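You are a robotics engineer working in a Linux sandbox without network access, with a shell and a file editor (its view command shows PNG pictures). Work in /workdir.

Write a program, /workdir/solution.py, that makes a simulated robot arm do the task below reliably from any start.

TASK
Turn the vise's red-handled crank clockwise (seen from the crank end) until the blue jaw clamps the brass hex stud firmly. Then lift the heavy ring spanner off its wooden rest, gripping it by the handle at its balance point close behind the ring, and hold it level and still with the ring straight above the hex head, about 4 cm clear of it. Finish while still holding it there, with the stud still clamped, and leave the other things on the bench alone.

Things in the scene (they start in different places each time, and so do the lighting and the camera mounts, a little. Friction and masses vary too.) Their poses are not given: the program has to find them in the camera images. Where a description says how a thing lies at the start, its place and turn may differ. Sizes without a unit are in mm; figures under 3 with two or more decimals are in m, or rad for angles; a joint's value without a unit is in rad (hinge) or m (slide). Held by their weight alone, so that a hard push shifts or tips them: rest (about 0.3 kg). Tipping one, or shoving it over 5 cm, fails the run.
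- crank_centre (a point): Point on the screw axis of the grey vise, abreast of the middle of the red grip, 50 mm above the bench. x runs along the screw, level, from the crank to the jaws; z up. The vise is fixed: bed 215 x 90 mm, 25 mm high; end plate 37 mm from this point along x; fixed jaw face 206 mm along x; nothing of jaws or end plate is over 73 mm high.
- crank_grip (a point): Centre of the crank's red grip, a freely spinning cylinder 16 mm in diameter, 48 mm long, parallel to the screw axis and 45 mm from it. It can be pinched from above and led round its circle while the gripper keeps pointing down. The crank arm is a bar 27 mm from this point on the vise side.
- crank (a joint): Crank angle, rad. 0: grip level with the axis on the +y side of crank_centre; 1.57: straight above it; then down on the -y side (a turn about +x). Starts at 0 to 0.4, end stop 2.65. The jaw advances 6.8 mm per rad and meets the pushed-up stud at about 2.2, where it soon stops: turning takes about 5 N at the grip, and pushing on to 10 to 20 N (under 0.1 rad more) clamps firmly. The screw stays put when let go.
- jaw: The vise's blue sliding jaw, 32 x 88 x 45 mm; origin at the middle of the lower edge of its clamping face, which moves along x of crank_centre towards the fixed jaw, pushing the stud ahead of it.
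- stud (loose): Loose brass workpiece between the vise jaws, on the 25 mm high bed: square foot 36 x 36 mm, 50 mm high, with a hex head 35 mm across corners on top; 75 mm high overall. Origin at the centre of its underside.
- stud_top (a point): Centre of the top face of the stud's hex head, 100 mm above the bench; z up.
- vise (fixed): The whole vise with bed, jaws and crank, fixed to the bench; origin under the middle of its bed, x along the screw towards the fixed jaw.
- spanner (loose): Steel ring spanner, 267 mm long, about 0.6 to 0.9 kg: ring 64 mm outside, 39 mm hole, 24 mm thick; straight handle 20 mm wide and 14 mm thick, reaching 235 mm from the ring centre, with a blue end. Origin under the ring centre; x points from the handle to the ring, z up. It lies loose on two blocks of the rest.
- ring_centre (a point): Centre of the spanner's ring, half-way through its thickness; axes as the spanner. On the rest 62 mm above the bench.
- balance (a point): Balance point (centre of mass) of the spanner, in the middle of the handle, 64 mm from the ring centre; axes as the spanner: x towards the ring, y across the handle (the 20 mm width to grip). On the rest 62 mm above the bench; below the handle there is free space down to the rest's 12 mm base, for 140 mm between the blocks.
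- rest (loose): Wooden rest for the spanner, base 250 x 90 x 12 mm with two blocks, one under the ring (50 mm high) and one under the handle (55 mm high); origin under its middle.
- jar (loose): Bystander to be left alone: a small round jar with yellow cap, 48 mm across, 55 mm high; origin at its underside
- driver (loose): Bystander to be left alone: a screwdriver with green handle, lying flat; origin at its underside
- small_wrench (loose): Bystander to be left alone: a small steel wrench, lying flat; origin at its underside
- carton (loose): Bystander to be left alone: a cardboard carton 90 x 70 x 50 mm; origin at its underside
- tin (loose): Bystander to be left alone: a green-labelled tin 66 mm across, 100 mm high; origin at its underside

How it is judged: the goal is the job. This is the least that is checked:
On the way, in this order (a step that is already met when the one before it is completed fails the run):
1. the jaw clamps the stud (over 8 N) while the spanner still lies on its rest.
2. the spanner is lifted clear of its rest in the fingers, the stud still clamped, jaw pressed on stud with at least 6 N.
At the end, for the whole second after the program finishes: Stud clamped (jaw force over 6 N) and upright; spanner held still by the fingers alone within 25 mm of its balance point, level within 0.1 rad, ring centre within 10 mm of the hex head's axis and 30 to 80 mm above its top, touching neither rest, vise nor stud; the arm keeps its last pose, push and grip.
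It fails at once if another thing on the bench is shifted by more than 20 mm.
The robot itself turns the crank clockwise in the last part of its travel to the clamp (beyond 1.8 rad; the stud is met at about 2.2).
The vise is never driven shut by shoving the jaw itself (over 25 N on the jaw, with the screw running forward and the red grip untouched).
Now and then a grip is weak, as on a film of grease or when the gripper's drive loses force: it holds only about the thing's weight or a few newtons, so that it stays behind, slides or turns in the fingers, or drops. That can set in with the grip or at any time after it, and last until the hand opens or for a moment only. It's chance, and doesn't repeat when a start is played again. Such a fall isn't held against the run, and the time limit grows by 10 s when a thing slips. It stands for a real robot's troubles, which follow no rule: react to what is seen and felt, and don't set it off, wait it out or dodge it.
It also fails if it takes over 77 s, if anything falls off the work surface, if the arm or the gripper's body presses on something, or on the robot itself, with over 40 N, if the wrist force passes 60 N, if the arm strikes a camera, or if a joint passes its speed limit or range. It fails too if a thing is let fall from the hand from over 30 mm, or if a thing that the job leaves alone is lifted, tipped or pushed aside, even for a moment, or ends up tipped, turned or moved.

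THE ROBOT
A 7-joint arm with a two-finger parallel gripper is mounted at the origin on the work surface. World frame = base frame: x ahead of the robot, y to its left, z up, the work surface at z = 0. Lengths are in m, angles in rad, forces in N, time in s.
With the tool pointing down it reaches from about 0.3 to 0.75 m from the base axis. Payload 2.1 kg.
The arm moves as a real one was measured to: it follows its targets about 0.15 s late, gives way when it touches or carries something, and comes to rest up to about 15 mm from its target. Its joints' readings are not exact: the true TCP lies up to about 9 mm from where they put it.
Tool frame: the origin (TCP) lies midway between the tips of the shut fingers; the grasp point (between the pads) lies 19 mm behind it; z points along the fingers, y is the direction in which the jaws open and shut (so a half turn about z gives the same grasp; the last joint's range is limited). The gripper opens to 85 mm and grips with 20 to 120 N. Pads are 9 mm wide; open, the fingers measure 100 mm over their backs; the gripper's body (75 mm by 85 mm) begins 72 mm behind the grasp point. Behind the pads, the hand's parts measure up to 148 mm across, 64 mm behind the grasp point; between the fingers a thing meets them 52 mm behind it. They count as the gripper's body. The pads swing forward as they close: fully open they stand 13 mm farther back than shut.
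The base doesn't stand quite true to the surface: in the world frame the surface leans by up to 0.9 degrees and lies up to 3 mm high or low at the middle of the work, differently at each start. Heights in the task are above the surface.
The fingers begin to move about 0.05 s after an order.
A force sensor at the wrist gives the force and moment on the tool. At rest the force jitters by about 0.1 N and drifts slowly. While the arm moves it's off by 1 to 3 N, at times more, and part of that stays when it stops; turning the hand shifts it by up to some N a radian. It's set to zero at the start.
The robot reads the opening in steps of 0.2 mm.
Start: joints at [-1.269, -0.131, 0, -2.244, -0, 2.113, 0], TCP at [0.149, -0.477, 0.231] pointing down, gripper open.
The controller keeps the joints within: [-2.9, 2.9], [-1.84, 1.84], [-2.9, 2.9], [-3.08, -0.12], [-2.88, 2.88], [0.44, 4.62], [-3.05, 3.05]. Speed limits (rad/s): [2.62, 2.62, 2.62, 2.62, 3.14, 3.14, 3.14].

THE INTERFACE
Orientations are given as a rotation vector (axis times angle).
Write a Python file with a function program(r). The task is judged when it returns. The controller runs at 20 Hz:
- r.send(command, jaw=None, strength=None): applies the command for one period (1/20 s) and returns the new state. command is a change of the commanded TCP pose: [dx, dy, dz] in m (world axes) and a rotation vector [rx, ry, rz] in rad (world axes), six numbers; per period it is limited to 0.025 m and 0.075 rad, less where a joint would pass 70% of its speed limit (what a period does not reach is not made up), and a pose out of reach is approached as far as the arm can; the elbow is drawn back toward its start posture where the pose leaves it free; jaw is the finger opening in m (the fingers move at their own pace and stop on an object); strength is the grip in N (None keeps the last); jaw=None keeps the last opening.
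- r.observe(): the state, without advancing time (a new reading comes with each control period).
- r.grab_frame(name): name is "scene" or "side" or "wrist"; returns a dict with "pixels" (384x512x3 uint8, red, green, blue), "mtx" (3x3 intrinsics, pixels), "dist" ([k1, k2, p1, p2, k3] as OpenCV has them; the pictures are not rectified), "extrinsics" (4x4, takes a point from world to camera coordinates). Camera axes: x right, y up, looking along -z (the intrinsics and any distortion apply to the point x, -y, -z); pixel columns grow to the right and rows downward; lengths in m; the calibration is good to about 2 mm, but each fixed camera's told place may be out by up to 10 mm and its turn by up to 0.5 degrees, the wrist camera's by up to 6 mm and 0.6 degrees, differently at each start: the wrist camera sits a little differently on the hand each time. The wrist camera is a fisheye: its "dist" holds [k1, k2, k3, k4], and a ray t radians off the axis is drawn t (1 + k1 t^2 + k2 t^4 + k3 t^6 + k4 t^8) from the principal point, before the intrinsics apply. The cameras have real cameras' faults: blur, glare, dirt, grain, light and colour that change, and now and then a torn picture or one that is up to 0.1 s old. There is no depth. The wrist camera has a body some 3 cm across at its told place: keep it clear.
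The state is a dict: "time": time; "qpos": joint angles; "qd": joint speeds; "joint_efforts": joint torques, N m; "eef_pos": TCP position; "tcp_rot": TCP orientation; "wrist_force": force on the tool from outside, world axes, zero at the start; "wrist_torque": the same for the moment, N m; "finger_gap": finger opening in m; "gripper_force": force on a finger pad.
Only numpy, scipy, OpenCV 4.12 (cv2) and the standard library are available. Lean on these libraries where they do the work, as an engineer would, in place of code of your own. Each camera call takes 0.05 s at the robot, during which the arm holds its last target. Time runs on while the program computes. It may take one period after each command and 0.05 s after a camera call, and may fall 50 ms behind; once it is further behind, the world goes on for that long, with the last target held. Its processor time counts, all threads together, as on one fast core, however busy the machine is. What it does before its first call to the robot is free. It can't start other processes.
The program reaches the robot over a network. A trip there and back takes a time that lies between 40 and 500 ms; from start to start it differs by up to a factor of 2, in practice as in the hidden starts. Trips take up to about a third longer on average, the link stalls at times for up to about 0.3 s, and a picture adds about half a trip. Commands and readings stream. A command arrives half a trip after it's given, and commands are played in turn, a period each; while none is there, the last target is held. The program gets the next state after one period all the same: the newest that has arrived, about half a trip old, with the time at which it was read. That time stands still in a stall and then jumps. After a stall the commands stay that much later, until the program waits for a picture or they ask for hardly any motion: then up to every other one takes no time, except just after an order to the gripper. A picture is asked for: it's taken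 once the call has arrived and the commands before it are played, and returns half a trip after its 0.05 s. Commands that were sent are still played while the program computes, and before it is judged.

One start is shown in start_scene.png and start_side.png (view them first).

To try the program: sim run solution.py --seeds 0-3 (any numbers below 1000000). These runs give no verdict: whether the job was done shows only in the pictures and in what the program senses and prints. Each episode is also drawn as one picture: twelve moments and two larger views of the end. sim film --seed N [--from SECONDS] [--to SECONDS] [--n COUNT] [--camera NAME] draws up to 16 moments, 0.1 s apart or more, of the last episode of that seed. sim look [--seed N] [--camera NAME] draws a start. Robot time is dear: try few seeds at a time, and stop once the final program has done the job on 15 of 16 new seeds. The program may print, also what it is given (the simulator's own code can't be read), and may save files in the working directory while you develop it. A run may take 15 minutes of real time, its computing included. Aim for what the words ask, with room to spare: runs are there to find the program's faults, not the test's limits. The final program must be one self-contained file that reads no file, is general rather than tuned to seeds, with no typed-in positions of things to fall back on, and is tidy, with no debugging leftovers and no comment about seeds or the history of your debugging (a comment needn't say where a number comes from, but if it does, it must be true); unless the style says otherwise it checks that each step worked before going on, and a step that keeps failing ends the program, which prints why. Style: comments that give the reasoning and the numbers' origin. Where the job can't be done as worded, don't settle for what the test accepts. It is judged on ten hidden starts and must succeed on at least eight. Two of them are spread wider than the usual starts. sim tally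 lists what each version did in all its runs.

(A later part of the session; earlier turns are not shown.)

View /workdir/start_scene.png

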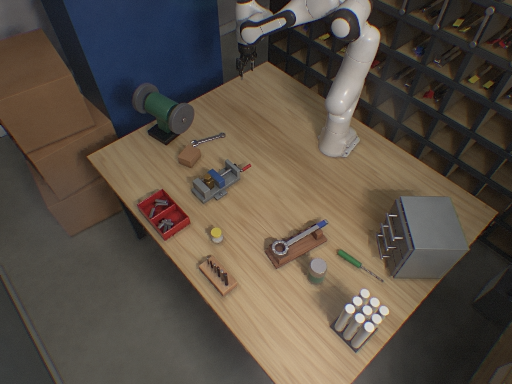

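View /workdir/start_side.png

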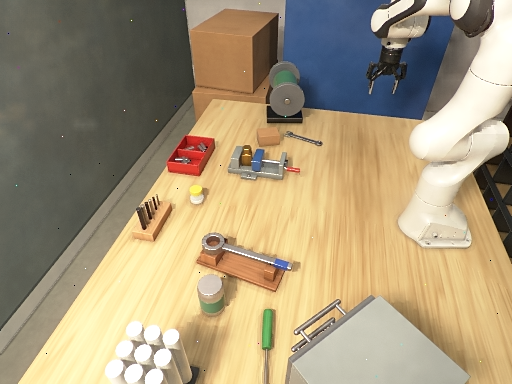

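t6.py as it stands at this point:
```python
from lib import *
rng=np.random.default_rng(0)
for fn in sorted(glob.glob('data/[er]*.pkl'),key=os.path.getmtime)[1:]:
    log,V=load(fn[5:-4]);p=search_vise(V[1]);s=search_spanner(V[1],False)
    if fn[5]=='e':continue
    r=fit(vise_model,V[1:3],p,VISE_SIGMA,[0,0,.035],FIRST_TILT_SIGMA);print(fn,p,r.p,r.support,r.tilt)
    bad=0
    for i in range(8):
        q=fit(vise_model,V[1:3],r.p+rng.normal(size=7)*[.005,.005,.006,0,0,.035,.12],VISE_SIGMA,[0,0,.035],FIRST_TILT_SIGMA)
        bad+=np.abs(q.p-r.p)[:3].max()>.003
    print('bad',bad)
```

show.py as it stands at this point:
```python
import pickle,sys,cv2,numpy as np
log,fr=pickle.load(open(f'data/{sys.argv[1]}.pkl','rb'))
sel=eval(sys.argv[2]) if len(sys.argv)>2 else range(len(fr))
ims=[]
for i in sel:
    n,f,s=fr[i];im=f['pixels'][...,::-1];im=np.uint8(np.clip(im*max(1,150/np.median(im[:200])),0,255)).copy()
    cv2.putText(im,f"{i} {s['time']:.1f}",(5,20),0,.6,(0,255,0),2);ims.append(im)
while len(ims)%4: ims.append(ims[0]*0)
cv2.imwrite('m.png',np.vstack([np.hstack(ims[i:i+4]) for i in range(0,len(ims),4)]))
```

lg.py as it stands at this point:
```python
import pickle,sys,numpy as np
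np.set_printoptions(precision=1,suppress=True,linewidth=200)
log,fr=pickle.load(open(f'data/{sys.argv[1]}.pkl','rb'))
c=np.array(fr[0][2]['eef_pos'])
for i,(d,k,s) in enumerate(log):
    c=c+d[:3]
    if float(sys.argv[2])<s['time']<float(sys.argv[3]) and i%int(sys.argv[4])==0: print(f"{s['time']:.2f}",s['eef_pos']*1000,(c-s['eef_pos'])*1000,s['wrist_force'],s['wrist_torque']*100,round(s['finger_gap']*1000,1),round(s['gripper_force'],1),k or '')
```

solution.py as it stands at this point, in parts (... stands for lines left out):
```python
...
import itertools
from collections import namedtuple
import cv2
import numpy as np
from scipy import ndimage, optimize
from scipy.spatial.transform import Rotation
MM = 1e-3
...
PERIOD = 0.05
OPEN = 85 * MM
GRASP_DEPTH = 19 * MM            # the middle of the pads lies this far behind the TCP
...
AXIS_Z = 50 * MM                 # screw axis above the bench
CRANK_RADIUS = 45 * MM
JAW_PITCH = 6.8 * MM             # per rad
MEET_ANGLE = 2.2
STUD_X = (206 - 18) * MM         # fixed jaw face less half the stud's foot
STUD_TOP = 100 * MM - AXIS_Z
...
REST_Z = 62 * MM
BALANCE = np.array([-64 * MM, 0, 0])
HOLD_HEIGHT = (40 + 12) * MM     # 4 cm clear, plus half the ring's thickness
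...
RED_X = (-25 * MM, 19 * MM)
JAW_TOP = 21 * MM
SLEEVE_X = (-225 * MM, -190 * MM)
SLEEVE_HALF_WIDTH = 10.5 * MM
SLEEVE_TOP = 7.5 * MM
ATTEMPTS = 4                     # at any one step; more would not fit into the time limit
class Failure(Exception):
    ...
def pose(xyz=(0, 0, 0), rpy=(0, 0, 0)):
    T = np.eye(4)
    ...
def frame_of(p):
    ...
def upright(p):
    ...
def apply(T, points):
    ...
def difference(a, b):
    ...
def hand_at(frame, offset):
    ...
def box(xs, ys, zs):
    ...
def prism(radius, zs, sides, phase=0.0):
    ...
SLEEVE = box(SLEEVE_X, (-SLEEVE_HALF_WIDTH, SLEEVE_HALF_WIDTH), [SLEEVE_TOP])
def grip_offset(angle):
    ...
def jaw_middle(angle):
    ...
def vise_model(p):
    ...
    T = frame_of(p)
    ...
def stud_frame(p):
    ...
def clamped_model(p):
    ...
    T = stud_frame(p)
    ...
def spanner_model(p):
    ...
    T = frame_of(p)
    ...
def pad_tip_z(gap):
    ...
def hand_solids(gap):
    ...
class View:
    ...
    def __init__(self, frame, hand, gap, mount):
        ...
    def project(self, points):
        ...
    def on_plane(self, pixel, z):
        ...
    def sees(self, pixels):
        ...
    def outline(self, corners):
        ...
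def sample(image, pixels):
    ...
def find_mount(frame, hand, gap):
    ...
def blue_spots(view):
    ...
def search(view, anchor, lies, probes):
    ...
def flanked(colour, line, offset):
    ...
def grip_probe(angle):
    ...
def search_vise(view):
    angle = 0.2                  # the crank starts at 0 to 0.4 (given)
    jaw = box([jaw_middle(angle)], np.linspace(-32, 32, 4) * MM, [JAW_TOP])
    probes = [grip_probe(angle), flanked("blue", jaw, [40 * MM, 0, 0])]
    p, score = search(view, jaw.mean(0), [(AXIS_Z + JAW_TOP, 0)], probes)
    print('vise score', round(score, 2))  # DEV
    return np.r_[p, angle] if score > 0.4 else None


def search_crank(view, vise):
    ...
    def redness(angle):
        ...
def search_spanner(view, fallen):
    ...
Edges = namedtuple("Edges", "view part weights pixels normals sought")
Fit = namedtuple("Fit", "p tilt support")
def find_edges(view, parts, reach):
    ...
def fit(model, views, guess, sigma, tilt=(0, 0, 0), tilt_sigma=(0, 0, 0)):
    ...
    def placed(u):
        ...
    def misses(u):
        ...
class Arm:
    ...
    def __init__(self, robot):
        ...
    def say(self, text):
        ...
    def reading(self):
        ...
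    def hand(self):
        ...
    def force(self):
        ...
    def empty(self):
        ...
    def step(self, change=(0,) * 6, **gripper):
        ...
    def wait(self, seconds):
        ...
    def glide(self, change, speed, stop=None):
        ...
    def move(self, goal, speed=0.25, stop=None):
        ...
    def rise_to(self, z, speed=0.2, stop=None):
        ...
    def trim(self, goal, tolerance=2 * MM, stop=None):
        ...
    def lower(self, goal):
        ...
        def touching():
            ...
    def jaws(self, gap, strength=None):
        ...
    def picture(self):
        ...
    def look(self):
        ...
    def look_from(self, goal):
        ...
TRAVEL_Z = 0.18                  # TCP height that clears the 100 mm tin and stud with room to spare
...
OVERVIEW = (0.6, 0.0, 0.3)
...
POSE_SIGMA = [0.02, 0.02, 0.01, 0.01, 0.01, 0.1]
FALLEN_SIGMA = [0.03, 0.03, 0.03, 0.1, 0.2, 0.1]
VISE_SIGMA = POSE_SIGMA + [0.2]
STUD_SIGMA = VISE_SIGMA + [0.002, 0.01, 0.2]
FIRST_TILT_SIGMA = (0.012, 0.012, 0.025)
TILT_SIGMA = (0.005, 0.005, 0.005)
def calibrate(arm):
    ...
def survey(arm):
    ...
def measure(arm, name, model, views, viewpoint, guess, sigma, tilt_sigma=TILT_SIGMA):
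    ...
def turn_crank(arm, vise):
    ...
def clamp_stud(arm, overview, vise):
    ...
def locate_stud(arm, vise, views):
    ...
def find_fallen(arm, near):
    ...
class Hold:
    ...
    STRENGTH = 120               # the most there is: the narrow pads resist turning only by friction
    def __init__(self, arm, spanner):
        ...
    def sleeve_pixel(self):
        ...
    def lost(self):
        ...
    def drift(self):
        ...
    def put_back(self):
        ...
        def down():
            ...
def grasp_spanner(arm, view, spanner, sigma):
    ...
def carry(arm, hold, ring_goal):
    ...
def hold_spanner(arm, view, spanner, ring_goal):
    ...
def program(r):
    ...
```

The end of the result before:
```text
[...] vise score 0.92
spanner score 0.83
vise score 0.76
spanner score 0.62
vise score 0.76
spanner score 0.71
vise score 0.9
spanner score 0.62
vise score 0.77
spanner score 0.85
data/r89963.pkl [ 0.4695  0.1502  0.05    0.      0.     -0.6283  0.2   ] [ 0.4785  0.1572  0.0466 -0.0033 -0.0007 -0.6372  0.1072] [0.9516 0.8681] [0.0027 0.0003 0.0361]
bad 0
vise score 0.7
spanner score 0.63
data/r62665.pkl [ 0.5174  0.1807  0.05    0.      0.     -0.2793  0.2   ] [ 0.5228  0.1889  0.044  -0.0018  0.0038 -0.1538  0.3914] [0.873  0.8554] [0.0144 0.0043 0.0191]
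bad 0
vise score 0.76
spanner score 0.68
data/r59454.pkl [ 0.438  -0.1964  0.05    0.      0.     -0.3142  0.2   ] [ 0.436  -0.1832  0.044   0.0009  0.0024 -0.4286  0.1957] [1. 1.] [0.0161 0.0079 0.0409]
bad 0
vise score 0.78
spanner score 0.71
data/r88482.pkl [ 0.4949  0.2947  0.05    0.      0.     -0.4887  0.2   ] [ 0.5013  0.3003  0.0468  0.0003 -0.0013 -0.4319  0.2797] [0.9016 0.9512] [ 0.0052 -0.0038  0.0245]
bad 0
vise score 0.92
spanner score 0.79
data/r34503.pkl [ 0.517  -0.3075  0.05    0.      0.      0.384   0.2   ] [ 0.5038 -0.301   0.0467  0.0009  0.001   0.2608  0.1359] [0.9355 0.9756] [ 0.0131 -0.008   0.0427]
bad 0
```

```bash
cd /workdir; python3 - <<'E'
s=open('solution.py').read()
a="    p, score = search(view, jaw.mean(0), [(AXIS_Z + JAW_TOP, 0)], probes)\n"
assert a in s
s=s.replace(a,"    p, score = search(view, np.array([jaw_middle(angle), 0, 0]), [(AXIS_Z, 0)], probes)\n")
open('solution.py','w').write(s)
E
python3 t6.py | grep data | cut -c1-150
cat > probe.py <<'E'


_hs = hold_spanner
def hold_spanner(arm, view, spanner, goal):
    _hs(arm, view, spanner, goal)
    for n in ("scene", "side"): arm.robot.grab_frame(n)
    z = arm.wait(.3); p0 = arm.hand()[:3, 3]; h0 = arm.hand()
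    for i in range(70):
        arm.step(np.r_[0, 0, -.0013, 0, 0, 0])
        if arm.force()[2] - z[2] > 2.5: break
    d = lambda: ((arm.hand()[:3, 3] - p0) @ goal[:3, :3] / MM).round(1)
    arm.say(f"PROBE contact after {d()}")
    last = np.zeros(2); c = d()[2]
    if c < -52: return
    for i in range(160):
        q = i / 160 * .018 * np.array([np.cos(i * .22), np.sin(i * .22)])
        arm.step(np.r_[q - last, 0.00015 * (arm.force()[2] - z[2] - 3), 0, 0, 0]); last = q
        if d()[2] < c - 7: break
    arm.say(f"PROBE spiral {i} at {d()}")
E
cat solution.py probe.py rec.py > dev.py; sim run dev.py --seeds 25-30 | grep -v "drawn\|printed\|score"
```

```text
data/r89963.pkl [ 0.47    0.1507  0.05    0.      0.     -0.5934  0.2   ] [ 0.4785  0.157   0.0465 -0.0032 -0.0007 -0.6363  0.1043] [0.9355 0.8681] [0
data/r62665.pkl [ 0.5222  0.1794  0.05    0.      0.     -0.2094  0.2   ] [ 0.5228  0.1886  0.0442 -0.0017  0.0038 -0.1523  0.3836] [0.873  0.8554] [0
data/r59454.pkl [ 0.4439 -0.1991  0.05    0.      0.     -0.384   0.2   ] [ 0.4363 -0.1831  0.0437  0.0009  0.0024 -0.4296  0.1943] [1. 1.] [0.0161 0.
data/r88482.pkl [ 0.4941  0.2946  0.05    0.      0.     -0.384   0.2   ] [ 0.5013  0.3     0.0469  0.0005 -0.001  -0.4302  0.2761] [0.9016 0.9512] [ 
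data/r34503.pkl [ 0.5191 -0.3061  0.05    0.      0.      0.2793  0.2   ] [ 0.5038 -0.3008  0.0466  0.0007  0.001   0.2601  0.1386] [0.9355 0.9756] [ 
seed 25: ran (41.69 s, 0.91 s of it while the program computed)
  peaks (forces smoothed over 0.04 s; joint_speed as a share of its limit): {'wrist_N': 17.53, 'joint_speed': 0.5}
      7.1 s  vise [ 523  189   44   -2    3 -155  396] [1.   0.93] [14.  5. 19.]
      8.8 s  vise [ 524  194   42   -3   11 -178  532] [0.9 0.9] [23.  3. 29.]
     19.7 s  vise [ 522  193   47   -3   11 -178 2367] [0.88 0.89] [23.  3. 29.]
     19.7 s  stud clamped: crank stalled at 2.37 rad under 17 N
     21.2 s  stud [ 522  190   50   -7    2 -159 2269    2    6  -52] [0.89 0.97 0.89 1.  ] [25.  2. 31.]
     23.6 s  spanner [ 712 -111   66    0   -1  200] [0.9  0.96 1.   1.  ] [23. -4. 38.]
     25.1 s  spanner [ 712 -111   66   -1   -6  204] [0.88 0.95 1.   1.  ] [20. -6. 36.]
     28.7 s  sleeve [271.2  62.4] [ 3.5  0.9 -1.7] [0.71] F [-1.   0.5  2. ] 120
     29.8 s  sleeve [271.3  62.3] [ 3.7  0.9 -2. ] [0.69] F [-0.4 -0.3 -5.3] 119
     33.5 s  sleeve [271.   62.8] [3.  0.8 0.6] [0.75] F [-0.3 -0.1 -5.5] 119
     33.9 s  sleeve [271.   62.9] [2.9 0.8 0.7] [0.75] F [-0.3  0.  -5.6] 119
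     33.9 s  holding the ring over the stud, 0.8 mm from its measured axis
     36.7 s  PROBE contact after [ -5.   -3.  -43.1]
     39.8 s  PROBE spiral 61 at [ -5.1  -2.3 -50.4]
    saved r62665
seed 26: ran (43.27 s, 1.0 s of it while the program computed)
  peaks (forces smoothed over 0.04 s; joint_speed as a share of its limit): {'wrist_N': 17.67, 'joint_speed': 0.44}
      6.9 s  vise [ 481  146   43    0    2 -293  344] [0.95 0.98] [13. -0. 19.]
      9.4 s  vise [ 482  149   42   -1    6 -309  442] [0.89 0.99] [18. -1. 27.]
     20.5 s  vise [ 479  148   46   -1    6 -309 2299] [1.   0.96] [18. -1. 27.]
     20.5 s  stud clamped: crank stalled at 2.30 rad under 17 N
     21.8 s  stud [ 479  148   48    0   -2 -303 2274    1    0  -23] [0.89 0.97 1.   1.  ] [19. -1. 29.]
     24.4 s  spanner [ 712 -199   65    1  -12 -237] [0.95 0.99 1.   1.  ] [20. -6. 30.]
     26.3 s  spanner [ 711 -199   66    0  -21 -234] [0.86 0.97 1.   1.  ] [18. -7. 29.]
     29.7 s  sleeve [277.5  63.5] [ 1.1 -1.6  0.1] [0.91] F [-1.2  0.5  1.4] 119
     31.1 s  sleeve [277.2  63.6] [ 1.4 -1.3 -0.4] [0.89] F [-0.3 -0.2 -8.1] 118
     35.7 s  sleeve [277.3  64.2] [ 1.  -1.7  1.7] [0.77] F [-0.1 -0.  -7.9] 118
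     36.2 s  sleeve [277.3  64.1] [ 1.1 -1.7  1.3] [0.75] F [-0.1 -0.1 -7.9] 118
     36.2 s  holding the ring over the stud, 1.6 mm from its measured axis
     38.4 s  PROBE contact after [ -4.8  -3.3 -32.5]
     41.5 s  PROBE spiral 60 at [ -2.5  -1.2 -39.8]
    saved r40058
seed 27: ran (48.04 s, 0.88 s of it while the program computed)
  peaks (forces smoothed over 0.04 s; joint_speed as a share of its limit): {'wrist_N': 17.97, 'joint_speed': 0.44}
      6.3 s  vise [ 477 -108   48    2   -1 -207  143] [0.94 0.99] [15. -0. 37.]
      8.0 s  vise [ 478 -107   45    3    2 -215  284] [0.86 0.93] [13.  3. 37.]
     19.4 s  vise [ 477 -107   49    3    1 -215 2299] [1.   0.91] [13.  3. 37.]
     19.4 s  stud clamped: crank stalled at 2.30 rad under 17 N
     20.7 s  stud [ 477 -109   51    3   -5 -199 2240    1   -3    0] [0.92 0.95 0.89 0.89] [12.  3. 35.]
     23.1 s  spanner [ 681  142   69    2  -14 -185] [1. 1. 1. 1.] [14. -2. 31.]
     25.4 s  spanner [ 681  142   71    6  -22 -185] [0.96 0.98 1.   1.  ] [15. -4. 30.]
     29.1 s  sleeve [281.8  58.4] [ 0.6 -0.6 -0.6] [0.86] F [-1.   0.3  0.6] 119
     30.2 s  sleeve [281.2  58.4] [ 0.7 -0.3 -0.3] [0.84] F [-0.1  0.6 -8.8] 118
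     35.2 s  sleeve [281.2  58.5] [ 0.9  0.  -0.9] [0.77] F [-0.1  0.9 -8.6] 118
     35.7 s  sleeve [281.2  58.5] [ 0.9 -0.  -0.8] [0.8] F [ 0.   0.6 -8.6] 118
     38.2 s  sleeve [281.2  58.5] [ 1. -0. -1.] [0.77] F [-0.   0.3 -8.2] 118
     38.7 s  sleeve [281.2  58.5] [ 0.9 -0.1 -1. ] [0.8] F [-0.   0.5 -8.2] 118
     38.7 s  holding the ring over the stud, 1.8 mm from its measured axis
     41.6 s  PROBE contact after [-10.3   0.3 -48.3]
     46.1 s  PROBE spiral 89 at [ -3.8  -0.8 -55.4]
    saved r83447
seed 28: ran (47.79 s, 0.88 s of it while the program computed)
  peaks (forces smoothed over 0.04 s; joint_speed as a share of its limit): {'wrist_N': 19.04, 'joint_speed': 0.44}
      7.3 s  vise [412 242  47  -1   1 255 353] [1.  0.9] [10. -2. 31.]
      9.7 s  vise [411 245  44   0   7 240 505] [0.97 0.89] [14. -3. 34.]
     20.6 s  vise [ 410  243   49    0    7  241 2336] [0.65 0.93] [14. -3. 34.]
     20.6 s  stud clamped: crank stalled at 2.34 rad under 19 N
     22.0 s  stud [ 411  241   54   -3    0  258 2262    1   -5  -36] [0.92 0.94 0.91 1.  ] [15. -1. 33.]
     26.2 s  spanner [ 578 -263   67    1  -10  275] [0.97 0.97 1.   0.94] [ 5. -4. 34.]
     28.5 s  spanner [ 578 -263   69    1  -17  275] [0.89 0.95 1.   0.94] [ 2. -1. 36.]
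     31.7 s  sleeve [270.3  57.3] [ 3.4  2.3 -1.2] [0.73] F [-1.   0.7  2.4] 120
     32.9 s  sleeve [270.1  57.5] [ 3.3  2.5 -0.6] [0.66] F [ 0.2 -0.1 -6.3] 119
     39.0 s  sleeve [269.7  57.7] [ 3.2  2.8 -0.1] [0.7] F [ 0.1  0.3 -6. ] 119
     40.5 s  sleeve [269.7  57.6] [ 3.3  2.8 -0.5] [0.75] F [-0.1  0.  -5.9] 119
     42.3 s  sleeve [269.7  57.6] [ 3.3  2.7 -0.2] [0.73] F [ 0.1 -0.4 -6.2] 119
     42.7 s  sleeve [269.7  57.6] [3.2 2.7 0. ] [0.73] F [ 0.2 -0.4 -6.2] 119
     42.7 s  holding the ring over the stud, 0.1 mm from its measured axis
     46.0 s  PROBE contact after [ -4.1  -0.4 -60.6]
    saved r65636
seed 29: ran (47.42 s, 0.84 s of it while the program computed)
  peaks (forces smoothed over 0.04 s; joint_speed as a share of its limit): {'wrist_N': 17.7, 'joint_speed': 0.4}
      7.0 s  vise [ 401  198   44   -3    0 -211  197] [0.95 0.95] [17. -3. 46.]
      9.5 s  vise [ 401  198   43   -5    1 -214  281] [0.95 0.97] [18. -1. 47.]
     20.5 s  vise [ 400  198   46   -5    1 -214 2259] [1.   0.98] [18. -1. 47.]
     20.5 s  stud clamped: crank stalled at 2.26 rad under 18 N
     21.8 s  stud [ 399  197   47   -7  -12 -207 2245    1    7  -15] [0.91 0.97 0.98 1.  ] [18. -3. 47.]
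     25.7 s  spanner [ 638 -255   70   -2  -16  -60] [0.92 0.97 1.   0.88] [13. -6. 45.]
     28.0 s  spanner [ 638 -255   72   -5  -27  -58] [0.86 0.96 1.   0.92] [12. -4. 45.]
     31.4 s  sleeve [277.9  60.9] [ 2.6  0.5 -1.9] [0.78] F [-2.   0.3  1.5] 118
     32.5 s  sleeve [277.7  61.3] [2.5 0.6 0. ] [0.76] F [-0.4  0.2 -7.2] 118
     38.2 s  sleeve [277.5  61.8] [2.6 0.5 0.2] [0.79] F [-0.7  0.2 -6.9] 118
     39.6 s  sleeve [277.6  61.6] [ 2.6  0.6 -0.1] [0.77] F [-0.9  0.  -6.9] 118
     41.9 s  sleeve [277.6  61.7] [ 2.6  0.5 -0.1] [0.77] F [-0.9 -0.1 -7.1] 118
     42.3 s  sleeve [277.7  61.8] [2.4 0.4 0.5] [0.79] F [-0.9  0.  -7.1] 118
     42.3 s  holding the ring over the stud, 2.7 mm from its measured axis
     45.7 s  PROBE contact after [ -6.   -3.3 -59.8]
    saved r10895
seed 30: ran (35.91 s, 0.74 s of it while the program computed)
  peaks (forces smoothed over 0.04 s; joint_speed as a share of its limit): {'wrist_N': 15.11, 'joint_speed': 0.47}
      7.2 s  vise [ 441  256   45   -2   -2 -188  218] [0.92 0.9 ] [12. -4. 37.]
      9.7 s  vise [ 442  258   40   -3   -3 -199  448] [0.92 0.91] [15. -1. 38.]
     21.1 s  vise [ 442  256   46   -3   -3 -197 2668] [0.5  0.91] [15. -1. 38.]
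     22.0 s  vise [ 442  256   46   -3   -3 -198 2680] [0.47 0.89] [15. -1. 38.]
     22.9 s  vise [ 442  256   46   -3   -3 -198 2692] [0.66 0.88] [15. -1. 38.]
     22.9 s  not clamped yet: crank at 2.69 rad
     24.7 s  vise [ 442  255   51   -3   -2 -189 2663] [0.97 0.9 ] [16. -1. 39.]
     31.3 s  vise [ 446  255   51   -4   -2 -189 1664] [0.   0.93] [16. -1. 39.]
     32.2 s  vise [ 446  255   51   -4   -2 -189 1664] [0.   0.89] [16. -1. 39.]
     33.0 s  vise [ 446  255   51   -3   -2 -189 1662] [0.   0.92] [16. -1. 39.]
     34.0 s  vise [ 446  255   51   -3   -2 -189 1676] [0.   0.96] [16. -1. 39.]
     34.0 s  giving up: the vise's outline does not fit the pictures
    saved r22389
6 run
```

```bash
cd /workdir; python3 show.py r22389 "[1,2,3,4,7,8,9,10]"; python3 lg.py r22389 11.5 19.5 4 | cut -c1-120;  python3 lg.py r22389 25.5 29.5 3 | cut -c1-120
```

View /workdir/m.png

```text
11.54 [443.9 295.5  39.4] [5.8 5.5 1. ] [-0.4 -0.3 -0.2] [ 9.   0.2 -1.7] 44.9 0.0 
11.74 [445.1 296.3  40.3] [6.  6.1 0.2] [0.1 0.2 0. ] [7.7 1.4 0.8] 44.9 0.0 
11.94 [446.6 297.6  41.6] [ 4.7  5.4 -1.1] [-0.7 -0.2 -0.6] [7.1 0.4 3.1] 44.9 0.0 
12.14 [447.2 298.1  42. ] [ 4.1  4.8 -1.5] [-0.5 -0.2 -0.4] [8.1 0.8 3.3] 44.5 0.0 
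12.34 [447.2 298.2  41.8] [ 4.2  4.7 -1.3] [-1.9  9.2 -2. ] [326.2  44.8  -3.3] 15.4 6.6 
12.54 [447.5 299.   42. ] [ 3.8  4.  -1.5] [-3.2 -1.8  3.7] [-39.2  73.5   3.2] 12.2 82.5 
12.74 [447.6 299.   42. ] [ 1.6 -0.9  9.2] [-3.3 -1.5  4.1] [-32.9  82.6   4.6] 12.2 82.5 
12.94 [447.8 299.   42.4] [-0.9 -5.3 18.1] [-3.7  0.6 -4.4] [26.  86.4  5.7] 12.2 81.6 
13.14 [447.8 298.5  44.2] [-3.3 -8.3 21.8] [-3.1  2.1 -7.4] [54.5 85.6  9.4] 12.2 81.3 
13.34 [447.2 295.4  51.1] [-4.9 -9.2 19.5] [-2.6  2.1 -7.7] [53.8 57.3 13.8] 12.2 81.3 
13.54 [446.4 291.6  57. ] [ -6.2 -10.5  17.4] [-1.1  1.6 -7. ] [62.7 32.2 21.1] 12.2 81.4 
13.74 [445.8 287.9  61.2] [ -6.9 -12.7  15.9] [-0.6  2.4 -7.1] [81.3 17.  24.3] 12.2 81.5 
13.94 [445.  283.5  65. ] [ -7.5 -14.5  14.3] [-0.5  3.6 -6.4] [105.8  13.4  26. ] 12.2 81.6 
14.14 [444.1 278.7  68.2] [ -8.2 -15.9  12.5] [ 0.   3.8 -5.7] [124.7   5.8  26.5] 12.2 81.7 
14.34 [443.1 273.4  70.9] [ -8.6 -17.1  10.7] [ 0.8  4.7 -5.5] [139.6 -11.2  26.7] 12.2 81.8 
14.54 [442.  267.7  72.8] [ -8.5 -17.8   8.7] [ 1.3  5.5 -4.8] [152.9 -25.3  26.1] 12.2 81.8 
14.74 [440.8 261.5  74. ] [ -8.2 -18.2   6.8] [ 1.3  6.1 -4.6] [162.1 -33.2  28.7] 12.2 81.8 
14.94 [439.6 255.1  74.3] [ -7.9 -17.9   4.5] [ 1.9  6.  -4.1] [175.3 -40.3  26.6] 12.2 81.9 
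15.14 [438.4 248.7  73.6] [ -7.2 -17.5   2.3] [ 2.5  6.3 -3.6] [184.7 -59.6  28.1] 12.2 81.9 
15.34 [437.4 243.4  72.4] [ -6.5 -18.2  -0.3] [ 2.4  6.6 -3. ] [196.3 -70.7  25.6] 12.2 82.0 
15.54 [436.3 237.5  70.1] [ -5.9 -17.4  -2.7] [ 1.7  7.1 -1.3] [199.9 -57.4  24.2] 12.2 82.1 
15.74 [435.4 232.1  67.2] [ -5.6 -16.7  -4.3] [ 1.5  7.1 -0.6] [196.7 -47.8  23.5] 12.2 82.3 
15.94 [434.6 227.4  63.7] [ -5.2 -16.1  -6.2] [ 2.   7.3 -0.7] [211.2 -55.4  24.3] 12.2 82.3 
16.14 [434.1 224.1  60.6] [ -4.8 -16.   -9.4] [ 2.6  8.2 -1.1] [237.8 -73.6  24.7] 12.2 82.3 
16.34 [433.6 221.3  57.4] [ -4.1 -15.6 -13.1] [ 3.   8.8 -0.1] [247.4 -83.7  26.1] 12.2 82.4 
16.54 [433.1 218.   52.5] [ -3.2 -13.9 -15. ] [1.8 8.2 1.5] [221.4 -61.7  27.1] 12.2 82.6 
16.74 [432.8 216.4  49.5] [ -1.   -8.1 -10.3] [-1.2  7.5 11.2] [202.9  32.4  23.1] 12.2 83.6 
16.94 [432.9 216.5  49.5] [ 3.6  3.6 -1.4] [-2.4  6.8 13.1] [182.7  73.7  23.4] 12.2 83.8 
17.14 [433.2 217.1  49.9] [ 4.2  5.2 -0.2] [-3.8 -0.4  7.4] [ -7.8 113.   19.1] 12.2 83.2 
17.34 [433.2 217.2  50. ] [ 4.1  5.1 -0.3] [-4.5 -2.   6.4] [-51.2 123.2  21.2] 12.2 83.0 
17.54 [433.9 217.6  50.4] [ 3.5  4.7 -0.7] [-0.1  0.2  0. ] [ 8.1  2.8 -1.7] 36.7 0.0 
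17.74 [434.2 217.7  50.6] [ 3.2  4.6 -0.9] [-0.2 -0.2  0.2] [6.4 4.4 1.5] 44.9 0.0 
17.94 [434.2 217.7  50.6] [3.2 4.6 8.9] [-0.1 -0.1  0.1] [8.3 2.1 0.8] 44.9 0.0 
18.12 [435.  218.1  51.1] [ 2.4  4.2 43.7] [-0.5  0.  -0.7] [2.9 9.3 0. ] 44.9 0.0 
18.34 [444.9 223.1  69. ] [-7.5 -0.8 61.1] [ 0.7 -0.3 -0.3] [6.8 2.5 0.7] 44.9 0.0 
18.54 [444.6 223.   91.1] [-7.2 -0.7 48.9] [-0.5 -1.1 -0.2] [ 4.5 11.6 -0.8] 44.9 0.0 {'jaw': 0.085}
18.74 [445.8 223.4 124.7] [ 9.6 -1.2 18.2] [-0.6  0.5  0.5] [4.6 4.  1.6] 44.9 0.0 
18.94 [443.4 222.1 142.3] [59.3 -0.2  8. ] [-0.3 -0.6  0.9] [ 0.7 10.   1.7] 66.0 0.0 
19.14 [452.8 222.5 144.5] [108.3  -0.9  15.1] [-2.   0.3 -2.2] [ 4.7 25.4  0.7] 84.9 0.0 
19.34 [499.  219.7 157.8] [109.3   1.6   9.3] [-0.6 -0.4 -0. ] [ 4.9 16.1  0.2] 84.9 0.0 
25.60 [425.5 214.4  86.5] [  5.8   2.4 -26. ] [-0.  -0.1  0.1] [5.8 0.  1.8] 44.9 0.0 
25.75 [425.5 215.   69.4] [  5.8   1.8 -15.7] [-0.  -0.8 -0.6] [5.2 1.8 0.7] 44.9 0.0 
25.90 [426.  215.7  56.8] [ 5.2  1.1 -3.7] [-0.6  0.1 -0.9] [ 5.5 -1.   1. ] 44.9 0.0 
26.05 [426.4 215.8  52. ] [4.8 0.9 1.1] [-0.5 -0.5 -0.6] [8.5 0.5 1.4] 44.9 0.0 
26.20 [426.9 216.   52.1] [5.4 0.7 1. ] [-0.5 -0.3 -0.1] [6.7 0.2 2.6] 44.9 0.0 
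26.35 [427.1 216.   52.2] [6.8 0.8 1. ] [-0.5 -0.6  0.2] [ 7.2 -0.2 -1. ] 44.9 0.0 
26.50 [427.7 215.5  52.3] [7.6 1.2 0.9] [-0.2  0.1  0.1] [6.4 0.8 1.2] 44.9 0.0 
26.65 [428.7 215.1  52.6] [7.8 1.6 0.5] [-0.2  0.  -0.1] [5.3 1.9 1. ] 44.9 0.0 
26.80 [430.  215.2  53.3] [ 7.   1.6 -0.2] [-0.1 -0.2  0.4] [7.  0.3 1.5] 44.9 0.0 
26.95 [430.9 215.2  53.9] [ 6.1  1.6 -0.7] [-0.6  0.1  0.1] [ 7.9 -1.1  2.9] 44.9 0.0 {'jaw': 0, 'strength': 80}
27.09 [431.2 215.1  54. ] [ 5.9  1.6 -0.8] [-0.6 -0.   0.1] [5.1 1.6 2.7] 39.1 0.0 
27.25 [432.  216.2  54.3] [ 5.   0.5 -1.1] [-3.5 12.8 -0.5] [401.  117.7  -4.7] 15.4 6.9 
27.40 [431.9 217.3  54.5] [ 5.1 -0.6 -1.3] [-5.  -2.2  6.8] [-67.  136.1  -2.8] 11.7 81.8 
27.55 [431.9 217.2  54.5] [ 6.1  1.  -0.8] [-5.6 -0.7  6.9] [-20.1 155.8  -1.6] 11.7 81.8 
27.70 [431.9 217.3  54.5] [ 6.4  1.5 -0.6] [-5.6 -1.2  6.8] [-27.7 153.1  -2.5] 11.7 81.8 
27.85 [431.9 217.3  54.5] [ 6.4  1.5 -0.6] [-5.2 -1.9  6.8] [-48.8 141.2  -4. ] 11.7 81.8 
28.00 [432.  217.3  54.3] [ 6.3  1.5 -0.4] [-0.2 -0.1  0.2] [ 7.3 -0.2  0.8] 26.4 0.0 
28.15 [432.5 217.2  54.6] [ 5.9  1.5 -0.6] [-0.  -0.1  0.2] [ 6.9  1.2 -0.4] 44.9 0.0 
28.30 [432.5 217.2  54.6] [ 5.9  1.5 -0.6] [-0.1  0.1  0.2] [5.8 1.4 0.1] 44.9 0.0 
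28.45 [432.5 217.2  54.6] [ 5.9  1.6 10. ] [-0.2  0.   0.2] [7.7 0.8 0.2] 44.9 0.0 
28.60 [433.6 217.7  55.3] [ 4.8  1.  36.5] [-0.3  0.  -0.9] [ 5.1  5.8 -0.3] 44.9 0.0 
28.74 [441.  221.5  64.4] [-2.7 -2.7 59.5] [-0.3  0.3 -2.3] [7.3 1.2 0.3] 44.9 0.0 
28.90 [446.9 223.9  94.4] [-8.6 -5.2 52.3] [ 0.5  0.1 -0.6] [ 5.8  4.5 -0.1] 44.9 0.0 
29.05 [447.  223.4 131.2] [-8.6 -4.6 20.2] [0.6 0.3 2.3] [2.  2.6 2.2] 44.9 0.0 {'jaw': 0.085}
29.20 [443.3 221.3 152.7] [ 5.3 -2.4  0.3] [-0.7  0.4  1.5] [2.  9.5 1.2] 52.2 0.0 
29.35 [442.5 220.1 154.1] [34.6 -1.1  3.6] [-0.8  0.4 -0.2] [ 4.6 10.8  0.8] 74.6 0.0
```

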